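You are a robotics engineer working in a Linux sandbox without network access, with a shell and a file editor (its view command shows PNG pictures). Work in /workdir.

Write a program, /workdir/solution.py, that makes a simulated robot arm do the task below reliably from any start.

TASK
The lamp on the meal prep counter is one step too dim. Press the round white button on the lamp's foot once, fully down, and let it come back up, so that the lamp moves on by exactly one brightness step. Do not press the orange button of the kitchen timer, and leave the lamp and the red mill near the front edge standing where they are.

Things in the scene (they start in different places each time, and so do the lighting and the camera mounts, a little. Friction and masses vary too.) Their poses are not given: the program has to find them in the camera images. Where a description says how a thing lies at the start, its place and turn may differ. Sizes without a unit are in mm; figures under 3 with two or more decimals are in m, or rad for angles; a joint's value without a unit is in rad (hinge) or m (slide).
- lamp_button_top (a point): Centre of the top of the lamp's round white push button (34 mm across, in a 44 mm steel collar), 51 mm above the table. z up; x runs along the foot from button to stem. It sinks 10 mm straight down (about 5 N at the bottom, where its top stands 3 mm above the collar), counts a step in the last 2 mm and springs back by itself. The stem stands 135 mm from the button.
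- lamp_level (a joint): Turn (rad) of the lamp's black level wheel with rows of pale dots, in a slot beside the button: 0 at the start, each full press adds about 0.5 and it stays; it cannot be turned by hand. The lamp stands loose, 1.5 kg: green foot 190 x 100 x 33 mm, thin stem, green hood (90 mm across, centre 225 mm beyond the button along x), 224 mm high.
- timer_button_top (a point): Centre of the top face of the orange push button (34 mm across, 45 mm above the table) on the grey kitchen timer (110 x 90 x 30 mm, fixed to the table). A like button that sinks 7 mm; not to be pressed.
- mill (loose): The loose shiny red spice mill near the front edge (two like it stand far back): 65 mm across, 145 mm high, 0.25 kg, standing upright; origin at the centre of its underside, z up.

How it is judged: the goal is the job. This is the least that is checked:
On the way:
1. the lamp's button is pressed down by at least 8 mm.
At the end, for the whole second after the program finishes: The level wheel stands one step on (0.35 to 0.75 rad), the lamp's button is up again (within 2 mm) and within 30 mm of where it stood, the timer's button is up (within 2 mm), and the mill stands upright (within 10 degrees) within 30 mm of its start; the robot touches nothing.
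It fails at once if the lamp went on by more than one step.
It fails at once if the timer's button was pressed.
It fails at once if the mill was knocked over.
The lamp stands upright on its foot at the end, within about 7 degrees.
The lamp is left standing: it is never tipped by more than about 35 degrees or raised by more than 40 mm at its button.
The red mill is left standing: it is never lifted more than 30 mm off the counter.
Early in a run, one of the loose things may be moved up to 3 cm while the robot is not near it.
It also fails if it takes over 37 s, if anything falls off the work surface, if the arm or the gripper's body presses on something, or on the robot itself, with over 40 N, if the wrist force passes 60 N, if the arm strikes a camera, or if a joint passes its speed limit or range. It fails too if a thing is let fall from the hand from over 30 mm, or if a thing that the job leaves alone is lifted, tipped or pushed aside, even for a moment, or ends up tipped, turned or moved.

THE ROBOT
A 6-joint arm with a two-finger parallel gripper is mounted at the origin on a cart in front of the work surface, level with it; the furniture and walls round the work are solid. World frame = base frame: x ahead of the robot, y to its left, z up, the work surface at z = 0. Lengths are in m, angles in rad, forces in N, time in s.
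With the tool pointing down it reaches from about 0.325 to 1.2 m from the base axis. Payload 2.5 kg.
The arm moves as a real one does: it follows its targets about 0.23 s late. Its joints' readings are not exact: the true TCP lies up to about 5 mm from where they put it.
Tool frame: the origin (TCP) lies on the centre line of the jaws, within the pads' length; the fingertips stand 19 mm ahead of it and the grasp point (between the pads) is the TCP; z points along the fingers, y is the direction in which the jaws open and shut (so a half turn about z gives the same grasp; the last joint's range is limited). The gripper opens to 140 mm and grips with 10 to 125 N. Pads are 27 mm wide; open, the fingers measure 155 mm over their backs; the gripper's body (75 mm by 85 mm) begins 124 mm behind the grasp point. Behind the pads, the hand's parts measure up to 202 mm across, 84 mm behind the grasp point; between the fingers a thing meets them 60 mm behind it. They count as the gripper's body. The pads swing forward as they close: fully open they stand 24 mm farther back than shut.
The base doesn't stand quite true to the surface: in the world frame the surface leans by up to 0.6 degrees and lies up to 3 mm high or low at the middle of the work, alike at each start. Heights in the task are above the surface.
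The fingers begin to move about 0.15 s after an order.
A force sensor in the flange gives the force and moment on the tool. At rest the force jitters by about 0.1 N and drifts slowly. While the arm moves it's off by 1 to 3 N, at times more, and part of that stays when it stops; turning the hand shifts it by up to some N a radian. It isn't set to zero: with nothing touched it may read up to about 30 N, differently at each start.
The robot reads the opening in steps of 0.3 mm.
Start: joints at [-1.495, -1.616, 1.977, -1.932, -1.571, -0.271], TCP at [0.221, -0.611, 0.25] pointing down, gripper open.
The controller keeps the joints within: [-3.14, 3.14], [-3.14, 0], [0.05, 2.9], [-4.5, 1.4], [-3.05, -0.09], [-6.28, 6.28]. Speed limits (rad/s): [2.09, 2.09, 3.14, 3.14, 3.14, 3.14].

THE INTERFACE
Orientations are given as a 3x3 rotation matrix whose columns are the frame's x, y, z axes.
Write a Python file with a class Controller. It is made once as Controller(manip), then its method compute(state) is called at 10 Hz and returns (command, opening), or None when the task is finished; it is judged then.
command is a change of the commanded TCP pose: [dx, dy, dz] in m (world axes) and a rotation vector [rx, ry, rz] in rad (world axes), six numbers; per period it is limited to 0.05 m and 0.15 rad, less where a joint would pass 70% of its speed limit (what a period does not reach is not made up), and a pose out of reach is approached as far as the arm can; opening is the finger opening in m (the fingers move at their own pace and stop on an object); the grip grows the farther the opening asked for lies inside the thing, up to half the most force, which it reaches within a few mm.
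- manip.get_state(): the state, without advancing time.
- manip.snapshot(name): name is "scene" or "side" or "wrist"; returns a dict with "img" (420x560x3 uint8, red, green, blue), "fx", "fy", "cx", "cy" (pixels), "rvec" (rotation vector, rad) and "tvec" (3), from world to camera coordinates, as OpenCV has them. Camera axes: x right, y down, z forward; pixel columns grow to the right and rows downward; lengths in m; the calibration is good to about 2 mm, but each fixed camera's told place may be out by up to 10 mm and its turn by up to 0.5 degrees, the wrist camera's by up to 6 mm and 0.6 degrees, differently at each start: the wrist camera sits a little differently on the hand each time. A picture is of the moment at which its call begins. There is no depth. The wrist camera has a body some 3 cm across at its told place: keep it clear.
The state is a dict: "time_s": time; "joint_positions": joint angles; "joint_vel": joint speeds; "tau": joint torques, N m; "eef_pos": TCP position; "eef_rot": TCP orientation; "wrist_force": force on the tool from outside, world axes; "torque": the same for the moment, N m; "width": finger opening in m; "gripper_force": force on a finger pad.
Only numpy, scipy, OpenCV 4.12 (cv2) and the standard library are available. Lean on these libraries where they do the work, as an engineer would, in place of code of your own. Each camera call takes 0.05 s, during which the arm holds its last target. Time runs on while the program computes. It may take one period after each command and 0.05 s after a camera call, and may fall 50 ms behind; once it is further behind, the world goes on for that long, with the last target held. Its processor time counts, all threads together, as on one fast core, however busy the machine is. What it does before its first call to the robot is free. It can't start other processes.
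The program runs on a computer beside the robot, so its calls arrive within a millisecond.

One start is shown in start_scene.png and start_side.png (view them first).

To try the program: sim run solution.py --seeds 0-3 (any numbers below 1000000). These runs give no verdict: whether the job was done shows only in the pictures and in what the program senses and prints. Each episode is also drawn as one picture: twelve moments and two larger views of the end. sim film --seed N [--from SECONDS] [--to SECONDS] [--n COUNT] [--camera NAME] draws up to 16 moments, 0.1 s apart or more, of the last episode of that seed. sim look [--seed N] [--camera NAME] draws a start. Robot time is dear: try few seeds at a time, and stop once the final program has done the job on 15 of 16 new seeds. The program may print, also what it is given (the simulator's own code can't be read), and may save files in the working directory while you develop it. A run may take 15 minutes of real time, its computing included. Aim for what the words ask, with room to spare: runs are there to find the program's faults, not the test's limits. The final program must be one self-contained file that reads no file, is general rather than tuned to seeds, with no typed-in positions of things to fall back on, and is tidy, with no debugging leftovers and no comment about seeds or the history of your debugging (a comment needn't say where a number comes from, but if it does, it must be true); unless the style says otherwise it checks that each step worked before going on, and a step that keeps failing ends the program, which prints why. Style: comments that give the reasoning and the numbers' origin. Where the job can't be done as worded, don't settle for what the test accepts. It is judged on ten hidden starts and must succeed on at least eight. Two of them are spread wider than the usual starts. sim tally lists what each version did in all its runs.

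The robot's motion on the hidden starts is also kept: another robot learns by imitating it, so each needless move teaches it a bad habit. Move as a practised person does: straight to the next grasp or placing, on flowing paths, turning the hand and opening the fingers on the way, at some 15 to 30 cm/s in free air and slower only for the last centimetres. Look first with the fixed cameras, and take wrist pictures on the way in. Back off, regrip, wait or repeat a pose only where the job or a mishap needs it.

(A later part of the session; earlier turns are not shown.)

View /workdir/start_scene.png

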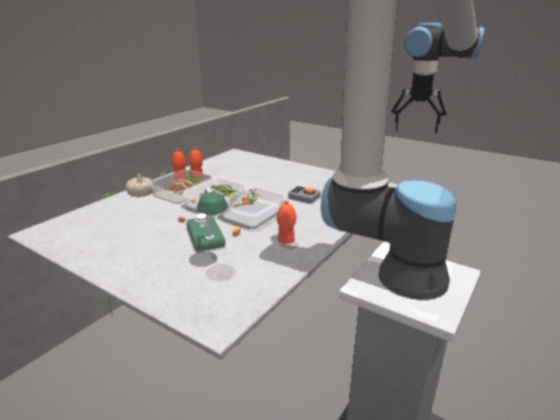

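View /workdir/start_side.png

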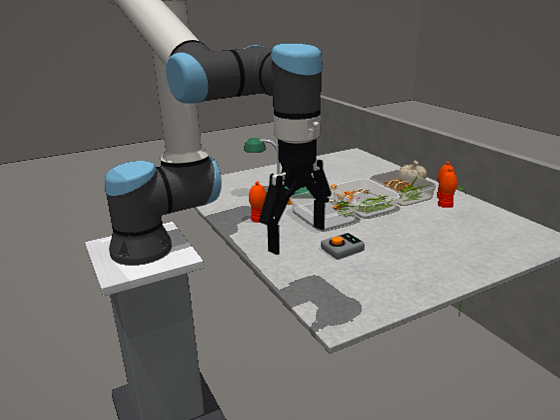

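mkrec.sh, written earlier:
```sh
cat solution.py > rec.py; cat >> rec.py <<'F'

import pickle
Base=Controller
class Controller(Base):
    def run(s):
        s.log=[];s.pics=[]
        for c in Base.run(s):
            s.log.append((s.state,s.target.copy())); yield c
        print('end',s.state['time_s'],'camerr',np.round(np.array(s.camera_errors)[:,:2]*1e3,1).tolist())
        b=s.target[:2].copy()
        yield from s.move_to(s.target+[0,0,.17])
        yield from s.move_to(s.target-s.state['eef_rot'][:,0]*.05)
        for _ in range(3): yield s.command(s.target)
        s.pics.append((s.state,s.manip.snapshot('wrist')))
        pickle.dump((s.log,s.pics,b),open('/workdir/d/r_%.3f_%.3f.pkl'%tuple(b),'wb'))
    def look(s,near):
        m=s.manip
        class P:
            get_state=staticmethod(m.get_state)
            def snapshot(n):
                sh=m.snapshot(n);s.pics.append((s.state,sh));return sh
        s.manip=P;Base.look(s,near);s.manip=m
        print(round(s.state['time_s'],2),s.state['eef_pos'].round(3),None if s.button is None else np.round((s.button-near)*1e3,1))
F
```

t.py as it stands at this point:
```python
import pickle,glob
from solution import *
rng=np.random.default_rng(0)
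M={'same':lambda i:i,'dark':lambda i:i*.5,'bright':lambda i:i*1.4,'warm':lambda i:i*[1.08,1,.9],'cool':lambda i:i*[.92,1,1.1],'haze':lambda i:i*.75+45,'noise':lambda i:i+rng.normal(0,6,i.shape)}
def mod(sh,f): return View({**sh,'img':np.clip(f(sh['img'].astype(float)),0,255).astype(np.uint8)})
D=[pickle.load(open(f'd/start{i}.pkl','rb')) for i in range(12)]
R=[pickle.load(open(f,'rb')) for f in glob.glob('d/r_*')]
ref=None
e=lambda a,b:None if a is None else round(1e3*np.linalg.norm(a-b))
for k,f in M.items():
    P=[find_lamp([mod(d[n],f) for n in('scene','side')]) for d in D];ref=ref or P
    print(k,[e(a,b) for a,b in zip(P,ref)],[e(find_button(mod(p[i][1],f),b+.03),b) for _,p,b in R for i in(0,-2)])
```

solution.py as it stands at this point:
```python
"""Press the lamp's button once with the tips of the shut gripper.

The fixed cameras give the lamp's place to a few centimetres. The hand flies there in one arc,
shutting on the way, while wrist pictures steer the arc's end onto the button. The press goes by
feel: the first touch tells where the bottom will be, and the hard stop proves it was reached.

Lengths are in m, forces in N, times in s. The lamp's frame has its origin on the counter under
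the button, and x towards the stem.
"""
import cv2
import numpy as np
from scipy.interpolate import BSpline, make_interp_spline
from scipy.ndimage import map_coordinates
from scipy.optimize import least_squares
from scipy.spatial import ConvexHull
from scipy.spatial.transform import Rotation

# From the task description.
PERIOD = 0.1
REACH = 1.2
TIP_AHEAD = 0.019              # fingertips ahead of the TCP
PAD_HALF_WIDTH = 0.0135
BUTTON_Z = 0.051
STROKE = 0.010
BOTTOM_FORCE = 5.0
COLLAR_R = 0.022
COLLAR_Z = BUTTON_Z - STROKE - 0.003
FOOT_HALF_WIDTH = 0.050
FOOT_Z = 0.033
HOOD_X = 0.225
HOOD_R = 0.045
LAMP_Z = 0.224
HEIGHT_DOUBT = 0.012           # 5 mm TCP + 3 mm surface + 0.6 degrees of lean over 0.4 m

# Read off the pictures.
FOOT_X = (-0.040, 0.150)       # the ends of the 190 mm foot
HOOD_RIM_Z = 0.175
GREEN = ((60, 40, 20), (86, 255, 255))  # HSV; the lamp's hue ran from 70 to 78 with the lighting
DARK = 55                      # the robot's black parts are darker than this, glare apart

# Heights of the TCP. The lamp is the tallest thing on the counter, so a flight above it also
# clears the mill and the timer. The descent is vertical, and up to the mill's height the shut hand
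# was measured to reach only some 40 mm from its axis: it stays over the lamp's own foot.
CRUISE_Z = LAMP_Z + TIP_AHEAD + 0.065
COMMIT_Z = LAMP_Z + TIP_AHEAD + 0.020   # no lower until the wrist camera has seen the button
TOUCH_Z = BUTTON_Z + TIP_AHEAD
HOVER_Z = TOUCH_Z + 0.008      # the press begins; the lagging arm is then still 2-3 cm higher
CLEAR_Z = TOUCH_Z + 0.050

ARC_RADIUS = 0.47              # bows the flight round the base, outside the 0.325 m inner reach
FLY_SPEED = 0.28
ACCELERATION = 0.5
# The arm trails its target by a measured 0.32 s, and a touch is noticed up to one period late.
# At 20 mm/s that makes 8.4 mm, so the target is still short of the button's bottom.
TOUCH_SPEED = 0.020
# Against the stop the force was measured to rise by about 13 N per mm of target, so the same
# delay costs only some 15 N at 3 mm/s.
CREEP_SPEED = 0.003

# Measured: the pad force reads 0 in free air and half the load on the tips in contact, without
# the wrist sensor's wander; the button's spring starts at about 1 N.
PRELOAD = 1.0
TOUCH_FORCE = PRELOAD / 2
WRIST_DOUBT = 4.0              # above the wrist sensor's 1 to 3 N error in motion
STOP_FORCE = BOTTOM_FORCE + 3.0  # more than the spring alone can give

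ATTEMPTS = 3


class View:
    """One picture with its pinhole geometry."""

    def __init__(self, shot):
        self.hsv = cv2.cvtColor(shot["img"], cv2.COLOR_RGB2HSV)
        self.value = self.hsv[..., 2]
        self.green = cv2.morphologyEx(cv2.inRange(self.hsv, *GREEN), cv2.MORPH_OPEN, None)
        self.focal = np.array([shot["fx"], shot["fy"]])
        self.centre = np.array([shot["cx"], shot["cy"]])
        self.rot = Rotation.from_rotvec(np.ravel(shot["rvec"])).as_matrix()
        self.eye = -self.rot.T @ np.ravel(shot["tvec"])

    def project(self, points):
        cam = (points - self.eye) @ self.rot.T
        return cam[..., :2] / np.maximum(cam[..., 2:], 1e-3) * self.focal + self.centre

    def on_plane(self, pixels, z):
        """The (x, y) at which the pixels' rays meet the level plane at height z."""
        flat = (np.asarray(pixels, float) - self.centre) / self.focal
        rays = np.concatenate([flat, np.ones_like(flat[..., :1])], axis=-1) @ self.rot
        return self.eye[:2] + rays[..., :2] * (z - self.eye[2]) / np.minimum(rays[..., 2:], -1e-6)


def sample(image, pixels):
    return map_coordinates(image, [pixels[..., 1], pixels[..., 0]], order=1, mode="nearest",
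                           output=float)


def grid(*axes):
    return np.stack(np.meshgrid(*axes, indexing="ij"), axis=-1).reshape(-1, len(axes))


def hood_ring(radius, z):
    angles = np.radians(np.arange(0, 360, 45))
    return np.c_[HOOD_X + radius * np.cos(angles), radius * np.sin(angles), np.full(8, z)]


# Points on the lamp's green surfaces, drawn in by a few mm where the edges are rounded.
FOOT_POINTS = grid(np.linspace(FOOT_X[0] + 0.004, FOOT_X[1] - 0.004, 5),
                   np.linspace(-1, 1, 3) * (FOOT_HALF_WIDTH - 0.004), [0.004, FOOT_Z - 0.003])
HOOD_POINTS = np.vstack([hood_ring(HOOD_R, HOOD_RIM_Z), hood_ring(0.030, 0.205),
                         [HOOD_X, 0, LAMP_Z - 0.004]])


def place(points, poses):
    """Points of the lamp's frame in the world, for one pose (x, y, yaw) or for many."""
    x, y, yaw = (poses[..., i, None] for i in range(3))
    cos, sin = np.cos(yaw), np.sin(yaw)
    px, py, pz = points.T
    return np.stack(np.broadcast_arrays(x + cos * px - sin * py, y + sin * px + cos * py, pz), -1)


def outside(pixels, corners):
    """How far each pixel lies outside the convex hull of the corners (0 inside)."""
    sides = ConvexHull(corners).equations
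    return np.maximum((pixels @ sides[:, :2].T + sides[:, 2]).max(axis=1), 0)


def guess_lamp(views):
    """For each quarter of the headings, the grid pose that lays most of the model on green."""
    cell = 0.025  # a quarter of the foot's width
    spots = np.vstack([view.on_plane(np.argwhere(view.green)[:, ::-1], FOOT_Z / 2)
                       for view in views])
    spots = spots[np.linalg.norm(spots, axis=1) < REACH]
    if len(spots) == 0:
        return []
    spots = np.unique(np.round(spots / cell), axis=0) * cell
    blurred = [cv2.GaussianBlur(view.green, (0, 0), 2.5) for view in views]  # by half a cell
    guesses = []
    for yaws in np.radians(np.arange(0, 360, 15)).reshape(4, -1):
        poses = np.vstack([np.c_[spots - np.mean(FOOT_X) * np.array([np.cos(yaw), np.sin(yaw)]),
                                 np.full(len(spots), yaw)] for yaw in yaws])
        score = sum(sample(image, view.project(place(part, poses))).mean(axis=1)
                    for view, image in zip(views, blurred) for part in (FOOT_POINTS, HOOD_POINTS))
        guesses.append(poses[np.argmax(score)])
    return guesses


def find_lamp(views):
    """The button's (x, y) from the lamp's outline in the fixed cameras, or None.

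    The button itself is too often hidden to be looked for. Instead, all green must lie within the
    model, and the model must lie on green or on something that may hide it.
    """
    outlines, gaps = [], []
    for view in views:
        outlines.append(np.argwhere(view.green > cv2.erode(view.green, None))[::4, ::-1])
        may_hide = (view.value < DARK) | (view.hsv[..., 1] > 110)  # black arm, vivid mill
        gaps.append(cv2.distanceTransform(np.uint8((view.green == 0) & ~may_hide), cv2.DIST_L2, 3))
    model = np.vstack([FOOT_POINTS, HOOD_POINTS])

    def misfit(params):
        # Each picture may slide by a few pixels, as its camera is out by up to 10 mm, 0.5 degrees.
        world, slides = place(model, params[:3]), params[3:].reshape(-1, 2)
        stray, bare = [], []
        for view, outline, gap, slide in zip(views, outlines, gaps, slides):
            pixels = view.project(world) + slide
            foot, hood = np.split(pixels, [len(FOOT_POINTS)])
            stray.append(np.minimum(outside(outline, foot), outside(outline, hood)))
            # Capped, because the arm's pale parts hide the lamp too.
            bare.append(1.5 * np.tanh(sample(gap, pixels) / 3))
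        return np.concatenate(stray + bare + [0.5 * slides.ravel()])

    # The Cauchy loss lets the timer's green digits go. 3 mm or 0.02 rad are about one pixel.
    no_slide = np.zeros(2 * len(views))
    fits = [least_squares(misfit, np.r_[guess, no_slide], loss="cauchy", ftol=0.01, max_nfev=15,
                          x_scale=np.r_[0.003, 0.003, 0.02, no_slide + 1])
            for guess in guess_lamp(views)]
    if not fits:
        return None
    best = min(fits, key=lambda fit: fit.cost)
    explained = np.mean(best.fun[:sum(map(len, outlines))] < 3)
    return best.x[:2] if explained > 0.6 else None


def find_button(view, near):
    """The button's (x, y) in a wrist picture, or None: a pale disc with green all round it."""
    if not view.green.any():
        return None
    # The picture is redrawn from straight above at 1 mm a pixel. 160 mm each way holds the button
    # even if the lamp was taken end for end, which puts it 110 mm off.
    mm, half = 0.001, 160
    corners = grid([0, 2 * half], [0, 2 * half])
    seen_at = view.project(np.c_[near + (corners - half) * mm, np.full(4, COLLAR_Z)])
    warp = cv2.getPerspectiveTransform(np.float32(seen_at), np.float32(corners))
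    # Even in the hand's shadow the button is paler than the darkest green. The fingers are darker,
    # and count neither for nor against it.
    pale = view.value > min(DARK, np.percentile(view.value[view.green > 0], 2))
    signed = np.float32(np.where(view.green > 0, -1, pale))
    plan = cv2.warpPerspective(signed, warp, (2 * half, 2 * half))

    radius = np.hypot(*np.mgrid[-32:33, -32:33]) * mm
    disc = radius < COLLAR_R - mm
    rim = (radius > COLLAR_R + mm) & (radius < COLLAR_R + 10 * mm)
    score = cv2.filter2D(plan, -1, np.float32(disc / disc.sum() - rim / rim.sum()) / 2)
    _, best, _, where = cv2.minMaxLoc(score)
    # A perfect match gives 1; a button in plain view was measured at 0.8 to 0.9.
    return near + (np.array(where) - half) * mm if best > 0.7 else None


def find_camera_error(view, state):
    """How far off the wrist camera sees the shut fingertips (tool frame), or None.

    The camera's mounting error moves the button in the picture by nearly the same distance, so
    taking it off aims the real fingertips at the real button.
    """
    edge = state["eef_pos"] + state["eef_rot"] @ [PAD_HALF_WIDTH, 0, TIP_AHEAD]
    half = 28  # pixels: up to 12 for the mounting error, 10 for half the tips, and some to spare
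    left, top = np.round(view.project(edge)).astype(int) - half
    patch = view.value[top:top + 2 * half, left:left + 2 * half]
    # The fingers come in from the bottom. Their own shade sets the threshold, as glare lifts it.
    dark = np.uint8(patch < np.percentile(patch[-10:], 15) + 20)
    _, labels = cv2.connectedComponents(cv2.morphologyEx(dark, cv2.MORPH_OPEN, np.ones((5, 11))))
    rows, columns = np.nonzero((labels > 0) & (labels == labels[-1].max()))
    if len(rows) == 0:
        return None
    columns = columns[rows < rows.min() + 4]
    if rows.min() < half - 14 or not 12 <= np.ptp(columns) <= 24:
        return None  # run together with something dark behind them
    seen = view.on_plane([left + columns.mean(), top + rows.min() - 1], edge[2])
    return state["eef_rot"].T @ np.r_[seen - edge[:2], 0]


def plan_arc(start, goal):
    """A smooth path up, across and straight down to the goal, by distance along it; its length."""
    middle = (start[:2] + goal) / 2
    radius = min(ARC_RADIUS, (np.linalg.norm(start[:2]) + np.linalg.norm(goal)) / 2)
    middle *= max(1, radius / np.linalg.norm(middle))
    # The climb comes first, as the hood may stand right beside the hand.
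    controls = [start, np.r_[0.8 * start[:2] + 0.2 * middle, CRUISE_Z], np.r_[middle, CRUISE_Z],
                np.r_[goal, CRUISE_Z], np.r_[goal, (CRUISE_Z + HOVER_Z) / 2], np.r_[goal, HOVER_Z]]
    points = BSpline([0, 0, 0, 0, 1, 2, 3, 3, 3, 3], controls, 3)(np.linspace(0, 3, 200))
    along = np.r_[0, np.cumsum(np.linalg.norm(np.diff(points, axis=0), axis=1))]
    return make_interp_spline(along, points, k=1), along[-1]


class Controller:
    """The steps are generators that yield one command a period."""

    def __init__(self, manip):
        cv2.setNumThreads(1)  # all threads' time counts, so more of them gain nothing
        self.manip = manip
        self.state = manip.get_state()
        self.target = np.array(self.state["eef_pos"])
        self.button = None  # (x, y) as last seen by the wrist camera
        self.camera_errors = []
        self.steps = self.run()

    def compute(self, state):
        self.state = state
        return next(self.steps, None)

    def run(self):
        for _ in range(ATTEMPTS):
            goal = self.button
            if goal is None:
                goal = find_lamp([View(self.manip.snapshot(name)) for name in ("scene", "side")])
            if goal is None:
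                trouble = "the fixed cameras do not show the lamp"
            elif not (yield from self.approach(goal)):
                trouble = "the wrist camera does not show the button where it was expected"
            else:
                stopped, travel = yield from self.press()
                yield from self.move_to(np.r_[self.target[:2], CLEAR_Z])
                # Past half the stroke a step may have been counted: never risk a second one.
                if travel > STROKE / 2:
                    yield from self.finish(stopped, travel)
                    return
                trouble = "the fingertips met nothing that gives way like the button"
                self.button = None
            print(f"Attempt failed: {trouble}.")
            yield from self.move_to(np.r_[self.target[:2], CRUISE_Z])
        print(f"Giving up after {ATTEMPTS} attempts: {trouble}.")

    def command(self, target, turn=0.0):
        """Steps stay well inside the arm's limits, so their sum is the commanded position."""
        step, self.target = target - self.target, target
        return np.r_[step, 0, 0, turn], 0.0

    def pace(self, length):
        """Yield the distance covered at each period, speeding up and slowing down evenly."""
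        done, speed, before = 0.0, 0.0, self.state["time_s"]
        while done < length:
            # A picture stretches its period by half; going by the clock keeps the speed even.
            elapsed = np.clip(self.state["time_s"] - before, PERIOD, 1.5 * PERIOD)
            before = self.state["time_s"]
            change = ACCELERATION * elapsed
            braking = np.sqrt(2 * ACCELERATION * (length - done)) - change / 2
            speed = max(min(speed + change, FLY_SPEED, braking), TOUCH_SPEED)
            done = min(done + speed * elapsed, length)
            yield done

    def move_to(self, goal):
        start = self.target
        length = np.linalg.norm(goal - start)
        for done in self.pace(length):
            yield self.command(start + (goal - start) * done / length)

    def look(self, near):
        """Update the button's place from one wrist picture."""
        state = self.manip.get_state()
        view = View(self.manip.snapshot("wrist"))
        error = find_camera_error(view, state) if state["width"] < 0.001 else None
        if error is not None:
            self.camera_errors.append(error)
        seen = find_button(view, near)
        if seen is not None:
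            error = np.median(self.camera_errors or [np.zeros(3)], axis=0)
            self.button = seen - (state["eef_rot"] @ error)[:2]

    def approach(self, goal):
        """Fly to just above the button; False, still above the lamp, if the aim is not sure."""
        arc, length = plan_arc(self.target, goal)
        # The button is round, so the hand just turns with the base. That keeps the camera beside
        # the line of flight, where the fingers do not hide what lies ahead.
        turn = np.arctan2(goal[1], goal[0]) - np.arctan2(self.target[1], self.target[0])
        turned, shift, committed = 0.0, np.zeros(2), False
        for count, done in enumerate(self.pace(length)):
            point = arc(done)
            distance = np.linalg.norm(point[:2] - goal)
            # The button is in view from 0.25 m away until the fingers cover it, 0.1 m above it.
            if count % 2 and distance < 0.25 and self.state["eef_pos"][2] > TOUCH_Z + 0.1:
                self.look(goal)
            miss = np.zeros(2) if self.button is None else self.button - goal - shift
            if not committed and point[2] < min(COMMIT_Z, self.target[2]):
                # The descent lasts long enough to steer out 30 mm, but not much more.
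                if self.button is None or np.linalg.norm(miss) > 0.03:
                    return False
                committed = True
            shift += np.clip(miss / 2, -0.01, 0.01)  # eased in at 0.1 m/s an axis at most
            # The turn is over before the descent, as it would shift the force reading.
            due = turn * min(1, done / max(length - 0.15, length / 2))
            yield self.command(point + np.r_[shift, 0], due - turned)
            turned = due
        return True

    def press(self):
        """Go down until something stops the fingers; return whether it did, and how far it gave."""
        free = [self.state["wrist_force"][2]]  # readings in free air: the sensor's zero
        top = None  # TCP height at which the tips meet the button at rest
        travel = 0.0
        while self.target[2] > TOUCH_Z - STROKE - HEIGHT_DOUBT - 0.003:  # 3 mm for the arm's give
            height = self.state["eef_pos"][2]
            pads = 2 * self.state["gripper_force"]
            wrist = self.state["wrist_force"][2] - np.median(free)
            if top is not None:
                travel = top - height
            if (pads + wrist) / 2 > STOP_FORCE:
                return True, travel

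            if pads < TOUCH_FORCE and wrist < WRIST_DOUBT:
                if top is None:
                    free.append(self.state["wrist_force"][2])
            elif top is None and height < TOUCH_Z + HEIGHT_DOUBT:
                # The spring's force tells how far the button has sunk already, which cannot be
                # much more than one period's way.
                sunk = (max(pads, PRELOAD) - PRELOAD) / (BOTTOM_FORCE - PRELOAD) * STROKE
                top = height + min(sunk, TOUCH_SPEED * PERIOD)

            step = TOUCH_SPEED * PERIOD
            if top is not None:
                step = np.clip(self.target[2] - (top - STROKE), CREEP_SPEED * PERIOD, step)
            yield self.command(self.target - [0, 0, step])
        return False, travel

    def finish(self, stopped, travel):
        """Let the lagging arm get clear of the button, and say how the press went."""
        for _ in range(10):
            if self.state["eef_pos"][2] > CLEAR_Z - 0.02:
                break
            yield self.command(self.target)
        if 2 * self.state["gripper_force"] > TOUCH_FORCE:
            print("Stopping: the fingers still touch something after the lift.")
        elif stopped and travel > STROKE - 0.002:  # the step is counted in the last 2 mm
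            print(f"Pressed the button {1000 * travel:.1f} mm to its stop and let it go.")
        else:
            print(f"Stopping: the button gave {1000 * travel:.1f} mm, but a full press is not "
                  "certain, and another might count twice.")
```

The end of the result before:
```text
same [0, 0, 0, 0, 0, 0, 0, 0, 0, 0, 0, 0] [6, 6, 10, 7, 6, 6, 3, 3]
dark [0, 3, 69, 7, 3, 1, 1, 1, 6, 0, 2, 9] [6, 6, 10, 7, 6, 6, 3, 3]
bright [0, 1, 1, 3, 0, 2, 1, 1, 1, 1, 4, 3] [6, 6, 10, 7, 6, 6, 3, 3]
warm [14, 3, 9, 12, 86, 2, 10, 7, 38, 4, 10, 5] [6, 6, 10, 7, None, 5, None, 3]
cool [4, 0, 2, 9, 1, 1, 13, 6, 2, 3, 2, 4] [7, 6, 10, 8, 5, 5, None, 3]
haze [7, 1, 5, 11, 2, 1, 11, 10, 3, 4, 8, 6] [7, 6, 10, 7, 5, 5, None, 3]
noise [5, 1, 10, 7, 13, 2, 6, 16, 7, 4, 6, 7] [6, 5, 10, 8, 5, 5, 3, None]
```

```bash
cd /workdir; python3 - <<'E'
s=open('solution.py').read()
s=s.replace('''        self.hsv = cv2.cvtColor(shot["img"], cv2.COLOR_RGB2HSV)
''','''        # Counter, floor and walls are grey and fill most of any picture, so bringing the median
        # colour to a middle grey takes out the lighting's tint and strength.
        grey = np.maximum(np.median(shot["img"][::8, ::8], axis=(0, 1)), 1)
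        self.hsv = cv2.cvtColor(cv2.transform(shot["img"], np.diag(110 / grey)), cv2.COLOR_RGB2HSV)
''')
open('solution.py','w').write(s)
open('dbg.py','w').write(s.replace("    # A perfect match","    return best,plan\n    # A perfect match"))
E
python3 t.py; sed -n '1,7p' t.py | sed 's/from solution/from dbg/' > t2.py; cat >> t2.py <<'E'
rows=[]
for k,f in M.items():
    o=[find_button(mod(p[i][1],f),b) for _,p,b in R for i in(0,-2)]
    print(k,[round(x[0],2) for x in o]);rows.append(np.hstack([x[1][100:220,100:220] for x in o]))
cv2.imwrite('m.png',np.uint8(np.vstack(rows)*127+128))
for sh in [d[n] for d in D for n in('scene','side')]+[p[0][1] for _,p,b in R]:
    v=View(sh);print(np.median(sh['img'],axis=(0,1)),np.median(v.hsv[v.green>0],axis=0))
E
python3 t2.py
```

View /workdir/m.png

```text
same [0, 0, 0, 0, 0, 0, 0, 0, 0, 0, 0, 0] [6, 6, 10, 7, 6, 5, 3, 3]
dark [0, 2, 1, 18, 1, 1, 2, 4, 7, 1, 1, 5] [6, 6, 10, 7, 6, 5, 3, 3]
bright [0, 1, 1, 11, 2, 2, 0, 0, 12, 0, 2, 1] [6, 6, 10, 7, 6, 5, 3, 3]
warm [0, 11, 1, 7, 1, 1, 1, 1, 5, 0, 2, 4] [6, 6, 10, 7, 6, 5, 3, 3]
cool [1, 3, 3, 5, 1, 1, 0, 0, 2, 1, 1, 2] [6, 6, 10, 7, 6, 5, 3, 3]
haze [6, 3, 7, 20, 3, 3, 10, 13, 28, 8, 18, 1] [7, 6, 10, 7, 5, 5, None, 3]
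noise [3, 5, 12, 14, 13, 2, 2, 6, 16, 5, 3, 7] [7, 6, 10, 8, 135, 5, 3, None]
same [0.86, 0.94, 0.83, 0.94, 0.78, 0.93, 0.73, 0.95]
dark [0.86, 0.94, 0.83, 0.93, 0.78, 0.93, 0.73, 0.95]
bright [0.86, 0.94, 0.83, 0.94, 0.79, 0.93, 0.73, 0.95]
warm [0.86, 0.94, 0.83, 0.94, 0.79, 0.93, 0.73, 0.95]
cool [0.86, 0.94, 0.83, 0.93, 0.78, 0.93, 0.73, 0.95]
haze [0.8, 0.92, 0.8, 0.93, 0.72, 0.92, 0.7, 0.91]
noise [0.83, 0.9, 0.79, 0.91, 0.72, 0.9, 0.71, 0.68]
[133. 132. 132.] [ 74.  70. 108.]
[119. 120. 119.] [ 75. 129.  72.]
[138. 134. 129.] [ 75.  92. 108.]
[126. 123. 117.] [ 75. 128. 106.]
[127. 125. 125.] [ 75.  99. 100.]
[129. 129. 129.] [ 75. 131.  69.]
[124. 121. 120.] [ 75.  94. 122.]
[105. 106. 105.] [ 76. 125. 117.]
[137. 134. 132.] [ 74.  80. 125.]
[112. 111. 111.] [ 73. 115. 119.]
[114. 111. 109.] [ 76. 100. 132.]
[126. 124. 120.] [ 75. 129. 124.]
[143. 140. 141.] [ 76.  92. 121.]
[116. 117. 120.] [ 77. 136. 111.]
[119. 117. 116.] [ 76.  77. 112.]
[109. 116. 116.] [ 75.  91. 140.]
[144. 138. 133.] [ 76.  83. 115.]
[137. 131. 122.] [ 76. 113. 111.]
[138. 134. 136.] [ 76.  97. 122.]
[124. 126. 127.] [ 76.  95. 111.]
[140. 136. 133.] [ 76.  71. 117.]
[121. 118. 113.] [ 76.   98.5 113. ]
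[111. 109. 108.] [ 77. 102. 101.]
[119. 118. 118.] [76.  95.  92.5]
[141. 142. 149.] [ 75. 128.  73.]
[144. 141. 145.] [ 75. 130.  87.]
[125. 120. 117.] [ 76. 121.  99.]
[132. 131. 131.] [ 77. 118. 107.]
```

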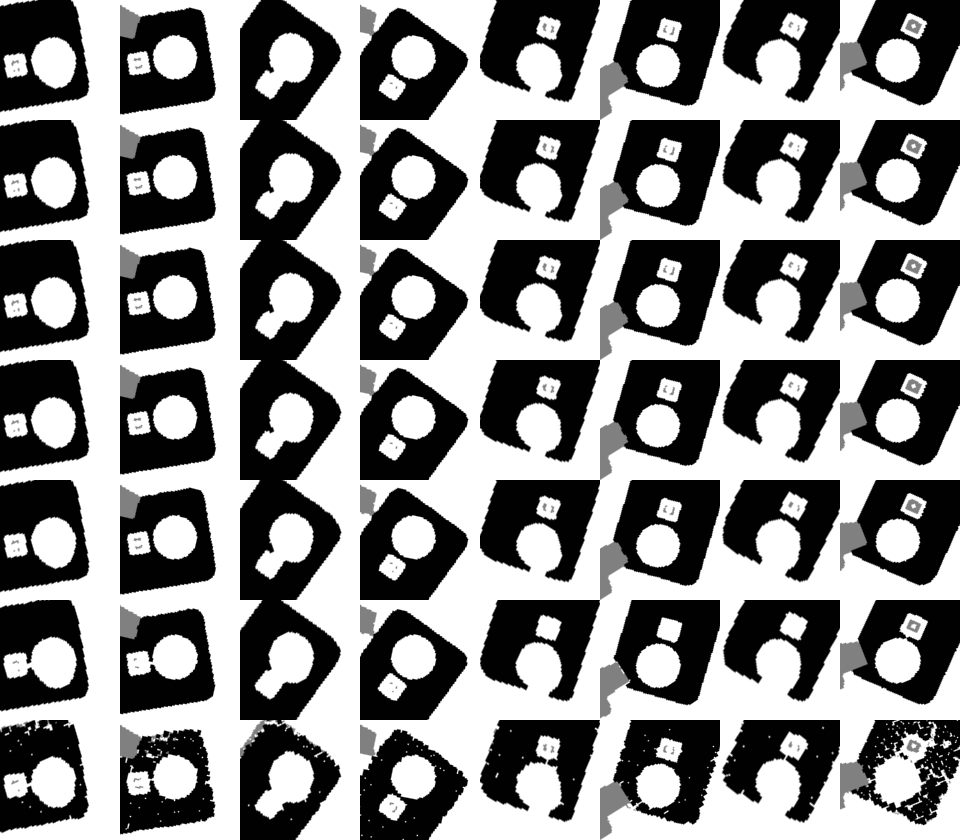

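```bash
cd /workdir; python3 - <<'E'
s=open('solution.py').read()
open('dbg.py','w').write(s.replace("    # A perfect match","    cv2.circle(score,where,50,0,-1);_,b2,_,w2=cv2.minMaxLoc(score);return round(best,2),round(b2,2),w2\n    # A perfect match"))
E
sed -n '1,7p' t.py | sed 's/from solution/from dbg/' > t2.py; cat >> t2.py <<'E'
for f in glob.glob('d/e_*'):
    l,p=pickle.load(open(f,'rb'));R.append((l,p,l[-1][1][:2]))
for k in('same','noise'):
  for _,p,b in R: print(k,[find_button(mod(sh,M[k]),b+.03) for _,sh in p[:7]])
print([max(find_button(View(sh),b)[1] for _,sh in p) for _,p,b in R])
E
python3 t2.py
```

```text
same [(0.86, 0.28, (0, 68)), (0.91, 0.29, (0, 70)), (0.93, 0.28, (0, 73)), (0.94, 0.28, (3, 77)), (0.94, 0.32, (69, 68)), (0.94, 0.38, (0, 136)), (0.94, 0.3, (48, 74))]
same [(0.83, 0.47, (0, 165)), (0.86, 0.47, (0, 169)), (0.89, 0.48, (0, 175)), (0.91, 0.47, (0, 180)), (0.93, 0.46, (0, 184)), (0.94, 0.46, (0, 187)), (0.94, 0.47, (0, 184))]
same [(0.78, 0.67, (171, 0)), (0.84, 0.64, (171, 0)), (0.91, 0.64, (171, 0)), (0.92, 0.81, (172, 0)), (0.93, 0.7, (166, 0)), (0.93, 0.7, (166, 0)), (0.95, 0.7, (165, 0))]
same [(0.73, 0.6, (184, 0)), (0.78, 0.6, (184, 0)), (0.86, 0.6, (184, 0)), (0.89, 0.89, (191, 0)), (0.94, 0.7, (182, 0)), (0.95, 0.69, (181, 0)), (0.91, 0.69, (182, 0))]
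same [(0.84, 0.35, (247, 94)), (0.88, 0.33, (247, 94)), (0.91, 0.31, (252, 153)), (0.92, 0.25, (264, 92)), (0.92, 0.39, (264, 93)), (0.93, 0.29, (265, 91)), (0.93, 0.33, (265, 92))]
same [(0.86, 0.48, (0, 167)), (0.9, 0.47, (0, 176)), (0.93, 0.46, (0, 184)), (0.93, 0.44, (0, 191)), (0.94, 0.38, (0, 196)), (0.94, 0.39, (24, 170)), (0.91, 0.31, (70, 104))]
noise [(0.83, 0.3, (0, 72)), (0.84, 0.26, (8, 73)), (0.91, 0.27, (8, 75)), (0.89, 0.27, (0, 80)), (0.89, 0.33, (20, 81)), (0.89, 0.37, (0, 138)), (0.91, 0.3, (49, 75))]
noise [(0.8, 0.4, (36, 239)), (0.83, 0.39, (0, 171)), (0.89, 0.43, (0, 181)), (0.88, 0.38, (0, 192)), (0.92, 0.37, (0, 186)), (0.91, 0.38, (0, 188)), (0.91, 0.4, (0, 186))]
noise [(0.73, 0.66, (169, 0)), (0.81, 0.63, (169, 0)), (0.88, 0.62, (169, 0)), (0.86, 0.73, (167, 0)), (0.91, 0.74, (164, 0)), (0.9, 0.7, (165, 0)), (0.91, 0.72, (163, 0))]
noise [(0.69, 0.58, (184, 0)), (0.76, 0.64, (185, 0)), (0.81, 0.6, (184, 0)), (0.79, 0.76, (127, 131)), (0.73, 0.73, (182, 0)), (0.76, 0.7, (182, 0)), (0.68, 0.62, (127, 131))]
noise [(0.81, 0.32, (248, 94)), (0.86, 0.33, (248, 94)), (0.91, 0.3, (252, 153)), (0.9, 0.29, (263, 90)), (0.87, 0.33, (264, 91)), (0.91, 0.36, (263, 90)), (0.82, 0.34, (264, 92))]
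noise [(0.82, 0.47, (0, 173)), (0.87, 0.46, (0, 179)), (0.91, 0.44, (0, 186)), (0.91, 0.4, (0, 192)), (0.91, 0.34, (0, 196)), (0.87, 0.39, (24, 171)), (0.86, 0.3, (70, 105))]
[0.49, 0.39, 0.43, 0.65, 0.39, 0.48]
```

```bash
cd /workdir; python3 - <<'E'
s=open('solution.py').read()
def rep(a,b):
    global s
    assert a in s,a
    s=s.replace(a,b)
rep('''    radius = np.hypot(*np.mgrid[-32:33, -32:33]) * mm
''','''    edge = 32  # the collar and 10 mm of the foot round it
    radius = np.hypot(*np.mgrid[-edge:edge + 1, -edge:edge + 1]) * mm
''')
rep("(radius < COLLAR_R + 10 * mm)","(radius < edge * mm)")
rep('''    score = cv2.filter2D(plan, -1, np.float32(disc / disc.sum() - rim / rim.sum()) / 2)
''','''    template = np.float32(disc / disc.sum() - rim / rim.sum()) / 2
    score = cv2.matchTemplate(plan, template, cv2.TM_CCORR)
''')
rep("(np.array(where) - half) * mm if best > 0.7","(np.array(where) + edge - half) * mm if best > 0.65")
rep("a button in plain view was measured at 0.8 to 0.9.","the button was measured at 0.73 to 0.95, all else below 0.5.")
rep("GREEN = ((60, 40, 20), (86, 255, 255))  # HSV; the lamp's hue ran from 70 to 78 with the lighting","GREEN = ((62, 40, 20), (88, 255, 255))  # HSV, round the lamp's hue of 73 to 77")
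rep("DARK = 55 ","DARK = 50 ")
open('solution.py','w').write(s)
open('dbg.py','w').write(s.replace("    # A perfect match","    cv2.circle(score,where,50,0,-1);_,b2,_,w2=cv2.minMaxLoc(score);return round(best,2),round(b2,2)\n    # A perfect match"))
E
python3 t2.py; python3 t.py
cat solution.py > fault.py; cat >> fault.py <<'E'

Base=Controller;_fl=find_lamp;N=[0]
def find_lamp(v):
    N[0]+=1;p=_fl(v);print('lamp',p)
    return p+([.2,.05] if N[0]==1 else [-.07,.06])
E
sim run fault.py --seeds 7;sh mkrec.sh; rm d/r_*; sim run rec.py --seeds 10
```

```text
same [(0.86, 0.26), (0.91, 0.25), (0.93, 0.25), (0.94, 0.25), (0.94, 0.32), (0.94, 0.26), (0.94, 0.3)]
same [(0.83, 0.39), (0.86, 0.38), (0.89, 0.38), (0.91, 0.39), (0.93, 0.39), (0.94, 0.37), (0.94, 0.35)]
same [(0.78, 0.25), (0.84, 0.25), (0.91, 0.25), (0.92, 0.25), (0.93, 0.32), (0.93, 0.3), (0.95, 0.24)]
same [(0.73, 0.36), (0.78, 0.4), (0.86, 0.27), (0.9, 0.27), (0.94, 0.32), (0.95, 0.32), (0.92, 0.25)]
same [(0.84, 0.35), (0.88, 0.33), (0.91, 0.31), (0.92, 0.25), (0.92, 0.4), (0.93, 0.32), (0.93, 0.33)]
same [(0.86, 0.41), (0.9, 0.42), (0.93, 0.41), (0.93, 0.39), (0.94, 0.32), (0.94, 0.35), (0.91, 0.31)]
noise [(0.82, 0.25), (0.84, 0.25), (0.91, 0.26), (0.89, 0.27), (0.9, 0.31), (0.89, 0.25), (0.91, 0.28)]
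noise [(0.79, 0.4), (0.84, 0.39), (0.88, 0.38), (0.88, 0.37), (0.93, 0.36), (0.92, 0.37), (0.92, 0.36)]
noise [(0.73, 0.26), (0.82, 0.26), (0.89, 0.27), (0.89, 0.25), (0.91, 0.31), (0.91, 0.3), (0.91, 0.26)]
noise [(0.7, 0.35), (0.77, 0.37), (0.84, 0.26), (0.84, 0.25), (0.76, 0.27), (0.78, 0.3), (0.67, 0.25)]
noise [(0.82, 0.32), (0.86, 0.32), (0.91, 0.31), (0.91, 0.3), (0.91, 0.38), (0.92, 0.38), (0.87, 0.36)]
noise [(0.83, 0.44), (0.88, 0.42), (0.91, 0.41), (0.92, 0.41), (0.91, 0.34), (0.88, 0.34), (0.89, 0.3)]
[0.32, 0.39, 0.43, 0.5, 0.39, 0.43]
same [0, 0, 0, 0, 0, 0, 0, 0, 0, 0, 0, 0] [6, 6, 10, 7, 6, 5, 3, 3]
dark [0, 4, 1, 8, 1, 1, 1, 4, 4, 0, 5, 4] [6, 6, 10, 7, 6, 5, 3, 3]
bright [0, 11, 2, 3, 1, 2, 4, 1, 4, 1, 1, 1] [6, 6, 10, 7, 6, 5, 3, 3]
warm [1, 4, 1, 1, 2, 1, 1, 1, 3, 1, 0, 4] [6, 6, 10, 7, 6, 5, 3, 3]
cool [0, 2, 2, 0, 2, 0, 1, 0, 3, 1, 4, 2] [6, 6, 10, 7, 6, 5, 3, 3]
haze [8, 3, 6, 12, 3, 2, 10, 14, 20, 19, 16, 1] [7, 6, 10, 7, 5, 5, 3, 3]
noise [5, 1, 13, 10, 11, 2, 1, 16, 19, 7, 4, 7] [7, 6, 10, 8, 5, 5, 3, 3]
seed 7: ran (8.27 s, 0.12 s of it while the program computed)
  peaks (forces smoothed over 0.04 s; joint_speed as a share of its limit): {'wrist_N': 12.33, 'joint_speed': 0.23}
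  printed:
    lamp [ 0.4064075 -0.4473152]
    Attempt failed: the wrist camera does not show the button where it was expected.
    lamp [ 0.40430142 -0.45226113]
    Pressed the button 10.2 mm to its stop and let it go.
seed 7 drawn, picture: /workdir/pics/film_19_7.png
1 run
seed 10: ran (10.65 s)
  peaks (forces smoothed over 0.04 s; joint_speed as a share of its limit): {'wrist_N': 13.13, 'joint_speed': 0.31}
  printed:
    3.2 [0.489 0.088 0.306] [1.4 1.8]
    3.45 [0.503 0.149 0.303] [0.7 2.3]
    3.7 [0.518 0.215 0.298] [1.  1.9]
    3.95 [0.531 0.283 0.286] [1.2 2.5]
    4.2 [0.543 0.346 0.26 ] [1.3 4.1]
    4.45 [0.55  0.386 0.206] [2.4 4.5]
    Pressed the button 10.1 mm to its stop and let it go.
    end 7.2 camerr [[-4.1, -3.5], [-4.1, -3.5], [-4.1, -3.5], [-4.1, -3.5], [-4.1, -3.5], [-4.1, -3.4]]
seed 10 drawn, picture: /workdir/pics/film_20_10.png
1 run
```

```bash
cd /workdir; sed -i 's/all else below 0.5\./all else at 0.5 or less./' solution.py; awk 'length>100' solution.py; sim run solution.py --seeds 100-103;  sim run solution.py --seeds 104-107
```

```text
seed 100: ran (8.45 s, 0.05 s of it while the program computed)
  peaks (forces smoothed over 0.04 s; joint_speed as a share of its limit): {'wrist_N': 15.65, 'joint_speed': 0.31}
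  printed:
    Pressed the button 10.1 mm to its stop and let it go.
seed 101: ran (6.3 s)
  peaks (forces smoothed over 0.04 s; joint_speed as a share of its limit): {'wrist_N': 14.89, 'joint_speed': 0.27}
  printed:
    Pressed the button 10.3 mm to its stop and let it go.
seed 102: ran (7.7 s)
  peaks (forces smoothed over 0.04 s; joint_speed as a share of its limit): {'wrist_N': 14.16, 'joint_speed': 0.35}
  printed:
    Pressed the button 10.6 mm to its stop and let it go.
seed 103: ran (6.05 s)
  peaks (forces smoothed over 0.04 s; joint_speed as a share of its limit): {'wrist_N': 11.85, 'joint_speed': 0.26}
  printed:
    Pressed the button 10.3 mm to its stop and let it go.
seed 100 drawn, picture: /workdir/pics/film_24_100.png
seed 101 drawn, picture: /workdir/pics/film_24_101.png
seed 102 drawn, picture: /workdir/pics/film_24_102.png
seed 103 drawn, picture: /workdir/pics/film_24_103.png
4 run
seed 104: ran (8.2 s)
  peaks (forces smoothed over 0.04 s; joint_speed as a share of its limit): {'wrist_N': 15.03, 'joint_speed': 0.32}
  printed:
    Pressed the button 10.5 mm to its stop and let it go.
seed 105: ran (8.35 s, 0.05 s of it while the program computed)
  peaks (forces smoothed over 0.04 s; joint_speed as a share of its limit): {'wrist_N': 12.99, 'joint_speed': 0.29}
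  printed:
    Pressed the button 10.3 mm to its stop and let it go.
seed 106: ran (6.0 s)
  peaks (forces smoothed over 0.04 s; joint_speed as a share of its limit): {'wrist_N': 14.53, 'joint_speed': 0.25}
  printed:
    Pressed the button 10.2 mm to its stop and let it go.
seed 107: ran (7.5 s)
  peaks (forces smoothed over 0.04 s; joint_speed as a share of its limit): {'wrist_N': 14.72, 'joint_speed': 0.36}
  printed:
    Pressed the button 10.3 mm to its stop and let it go.
seed 104 drawn, picture: /workdir/pics/film_28_104.png
seed 105 drawn, picture: /workdir/pics/film_28_105.png
seed 106 drawn, picture: /workdir/pics/film_28_106.png
seed 107 drawn, picture: /workdir/pics/film_28_107.png
4 run
```

```bash
cd /workdir; sim run solution.py --seeds 108-111 | grep -v drawn;  sim run solution.py --seeds 112-115 | grep -v drawn
python3 - <<'E'
import cv2,glob,numpy as np
I=[cv2.imread(glob.glob(f'pics/film_*_{s}.png')[0]) for s in range(100,116)]
def sheet(T,n):
    for s,t in enumerate(T): cv2.putText(t,str(100+s),(5,20),0,.7,(0,255,255),2)
    cv2.imwrite(n,np.vstack([np.hstack(T[r*4:r*4+4]) for r in range(4)]))
sheet([cv2.resize(i[675+165:675+315,235:385],(330,330),interpolation=cv2.INTER_CUBIC) for i in I],'m.png')
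sheet([i[675+60:675+360,760:1160].copy() for i in I],'m_side.png')
E
```

View /workdir/m.png

View /workdir/m_side.png

```text
seed 108: ran (7.75 s, 0.05 s of it while the program computed)
  peaks (forces smoothed over 0.04 s; joint_speed as a share of its limit): {'wrist_N': 16.13, 'joint_speed': 0.29}
  printed:
    Pressed the button 10.2 mm to its stop and let it go.
seed 109: ran (5.82 s, 0.07 s of it while the program computed)
  peaks (forces smoothed over 0.04 s; joint_speed as a share of its limit): {'wrist_N': 11.34, 'joint_speed': 0.23}
  printed:
    Pressed the button 10.2 mm to its stop and let it go.
seed 110: ran (6.62 s, 0.07 s of it while the program computed)
  peaks (forces smoothed over 0.04 s; joint_speed as a share of its limit): {'wrist_N': 13.67, 'joint_speed': 0.31}
  printed:
    Pressed the button 10.3 mm to its stop and let it go.
seed 111: ran (7.57 s, 0.07 s of it while the program computed)
  peaks (forces smoothed over 0.04 s; joint_speed as a share of its limit): {'wrist_N': 16.22, 'joint_speed': 0.4}
  printed:
    Pressed the button 10.2 mm to its stop and let it go.
4 run
seed 112: ran (8.36 s, 0.06 s of it while the program computed)
  peaks (forces smoothed over 0.04 s; joint_speed as a share of its limit): {'wrist_N': 15.83, 'joint_speed': 0.35}
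  printed:
    Pressed the button 10.1 mm to its stop and let it go.
seed 113: ran (7.36 s, 0.06 s of it while the program computed)
  peaks (forces smoothed over 0.04 s; joint_speed as a share of its limit): {'wrist_N': 13.09, 'joint_speed': 0.37}
  printed:
    Pressed the button 10.2 mm to its stop and let it go.
seed 114: ran (5.9 s)
  peaks (forces smoothed over 0.04 s; joint_speed as a share of its limit): {'wrist_N': 12.85, 'joint_speed': 0.23}
  printed:
    Pressed the button 10.2 mm to its stop and let it go.
seed 115: ran (6.4 s)
  peaks (forces smoothed over 0.04 s; joint_speed as a share of its limit): {'wrist_N': 10.18, 'joint_speed': 0.25}
  printed:
    Pressed the button 10.3 mm to its stop and let it go.
4 run
```

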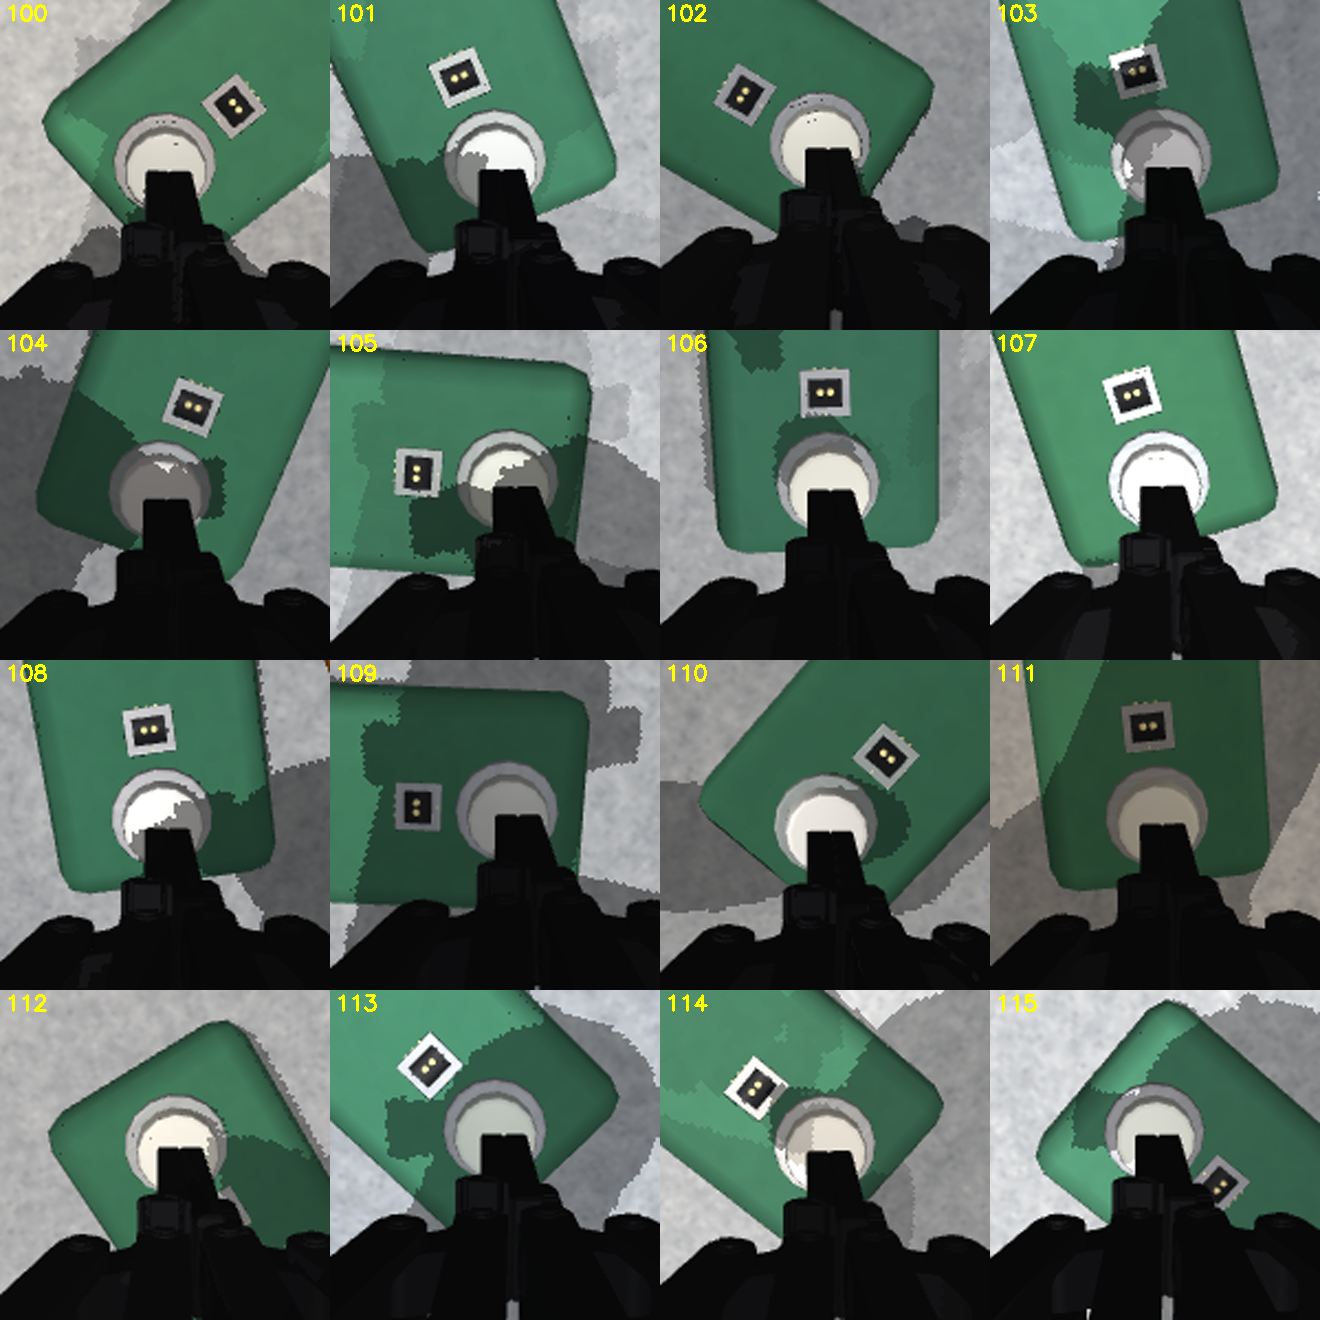

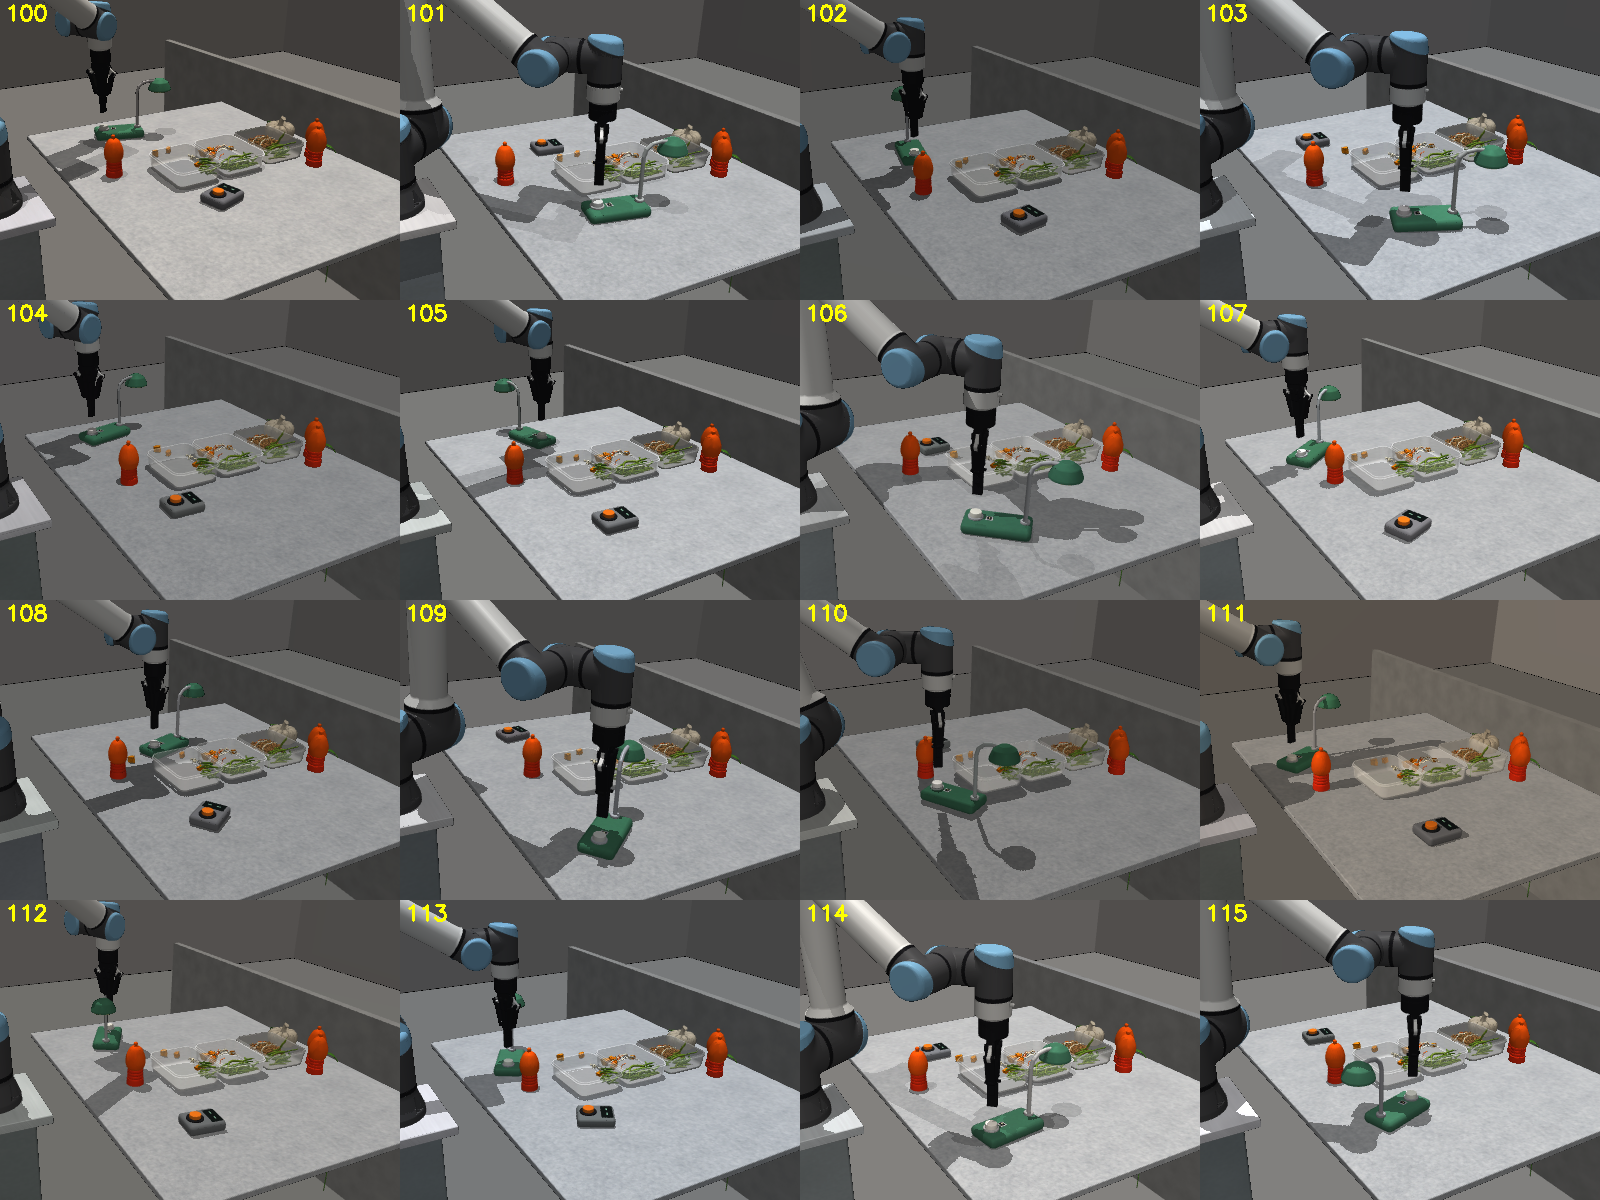

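```bash
cd /workdir; rm -rf d __pycache__ dbg.py explore.py fault.py grab.py p1.py rec.py mkrec.sh t.py t2.py v.py w.py m.png m_scene.png m_side.png; sim tally; ls; grep -nE "open\(|pickle|seed" solution.py
```

```text
version 1, grab.py: 12 runs, on seeds 0-11; peak wrist force 0 N, highest fall 0 mm, largest shift of a thing to be left alone 0 mm
version 2, explore.py: 2 runs, on seeds 4-5; peak wrist force 35 N, highest fall 0 mm, largest shift of a thing to be left alone 1 mm
version 3, rec.py: 4 runs, on seeds 0-3; peak wrist force 16 N, highest fall 0 mm, largest shift of a thing to be left alone 0 mm
version 4, fault.py: 1 runs, on seeds 7; peak wrist force 12 N, highest fall 0 mm, largest shift of a thing to be left alone 0 mm
version 5, rec.py: 1 runs, on seeds 10; peak wrist force 13 N, highest fall 0 mm, largest shift of a thing to be left alone 0 mm
version 6, solution.py as it stands: 16 runs, on seeds 100-115; peak wrist force 16 N, highest fall 0 mm, largest shift of a thing to be left alone 1 mm
pics
solution.py
start_scene.png
start_side.png
```

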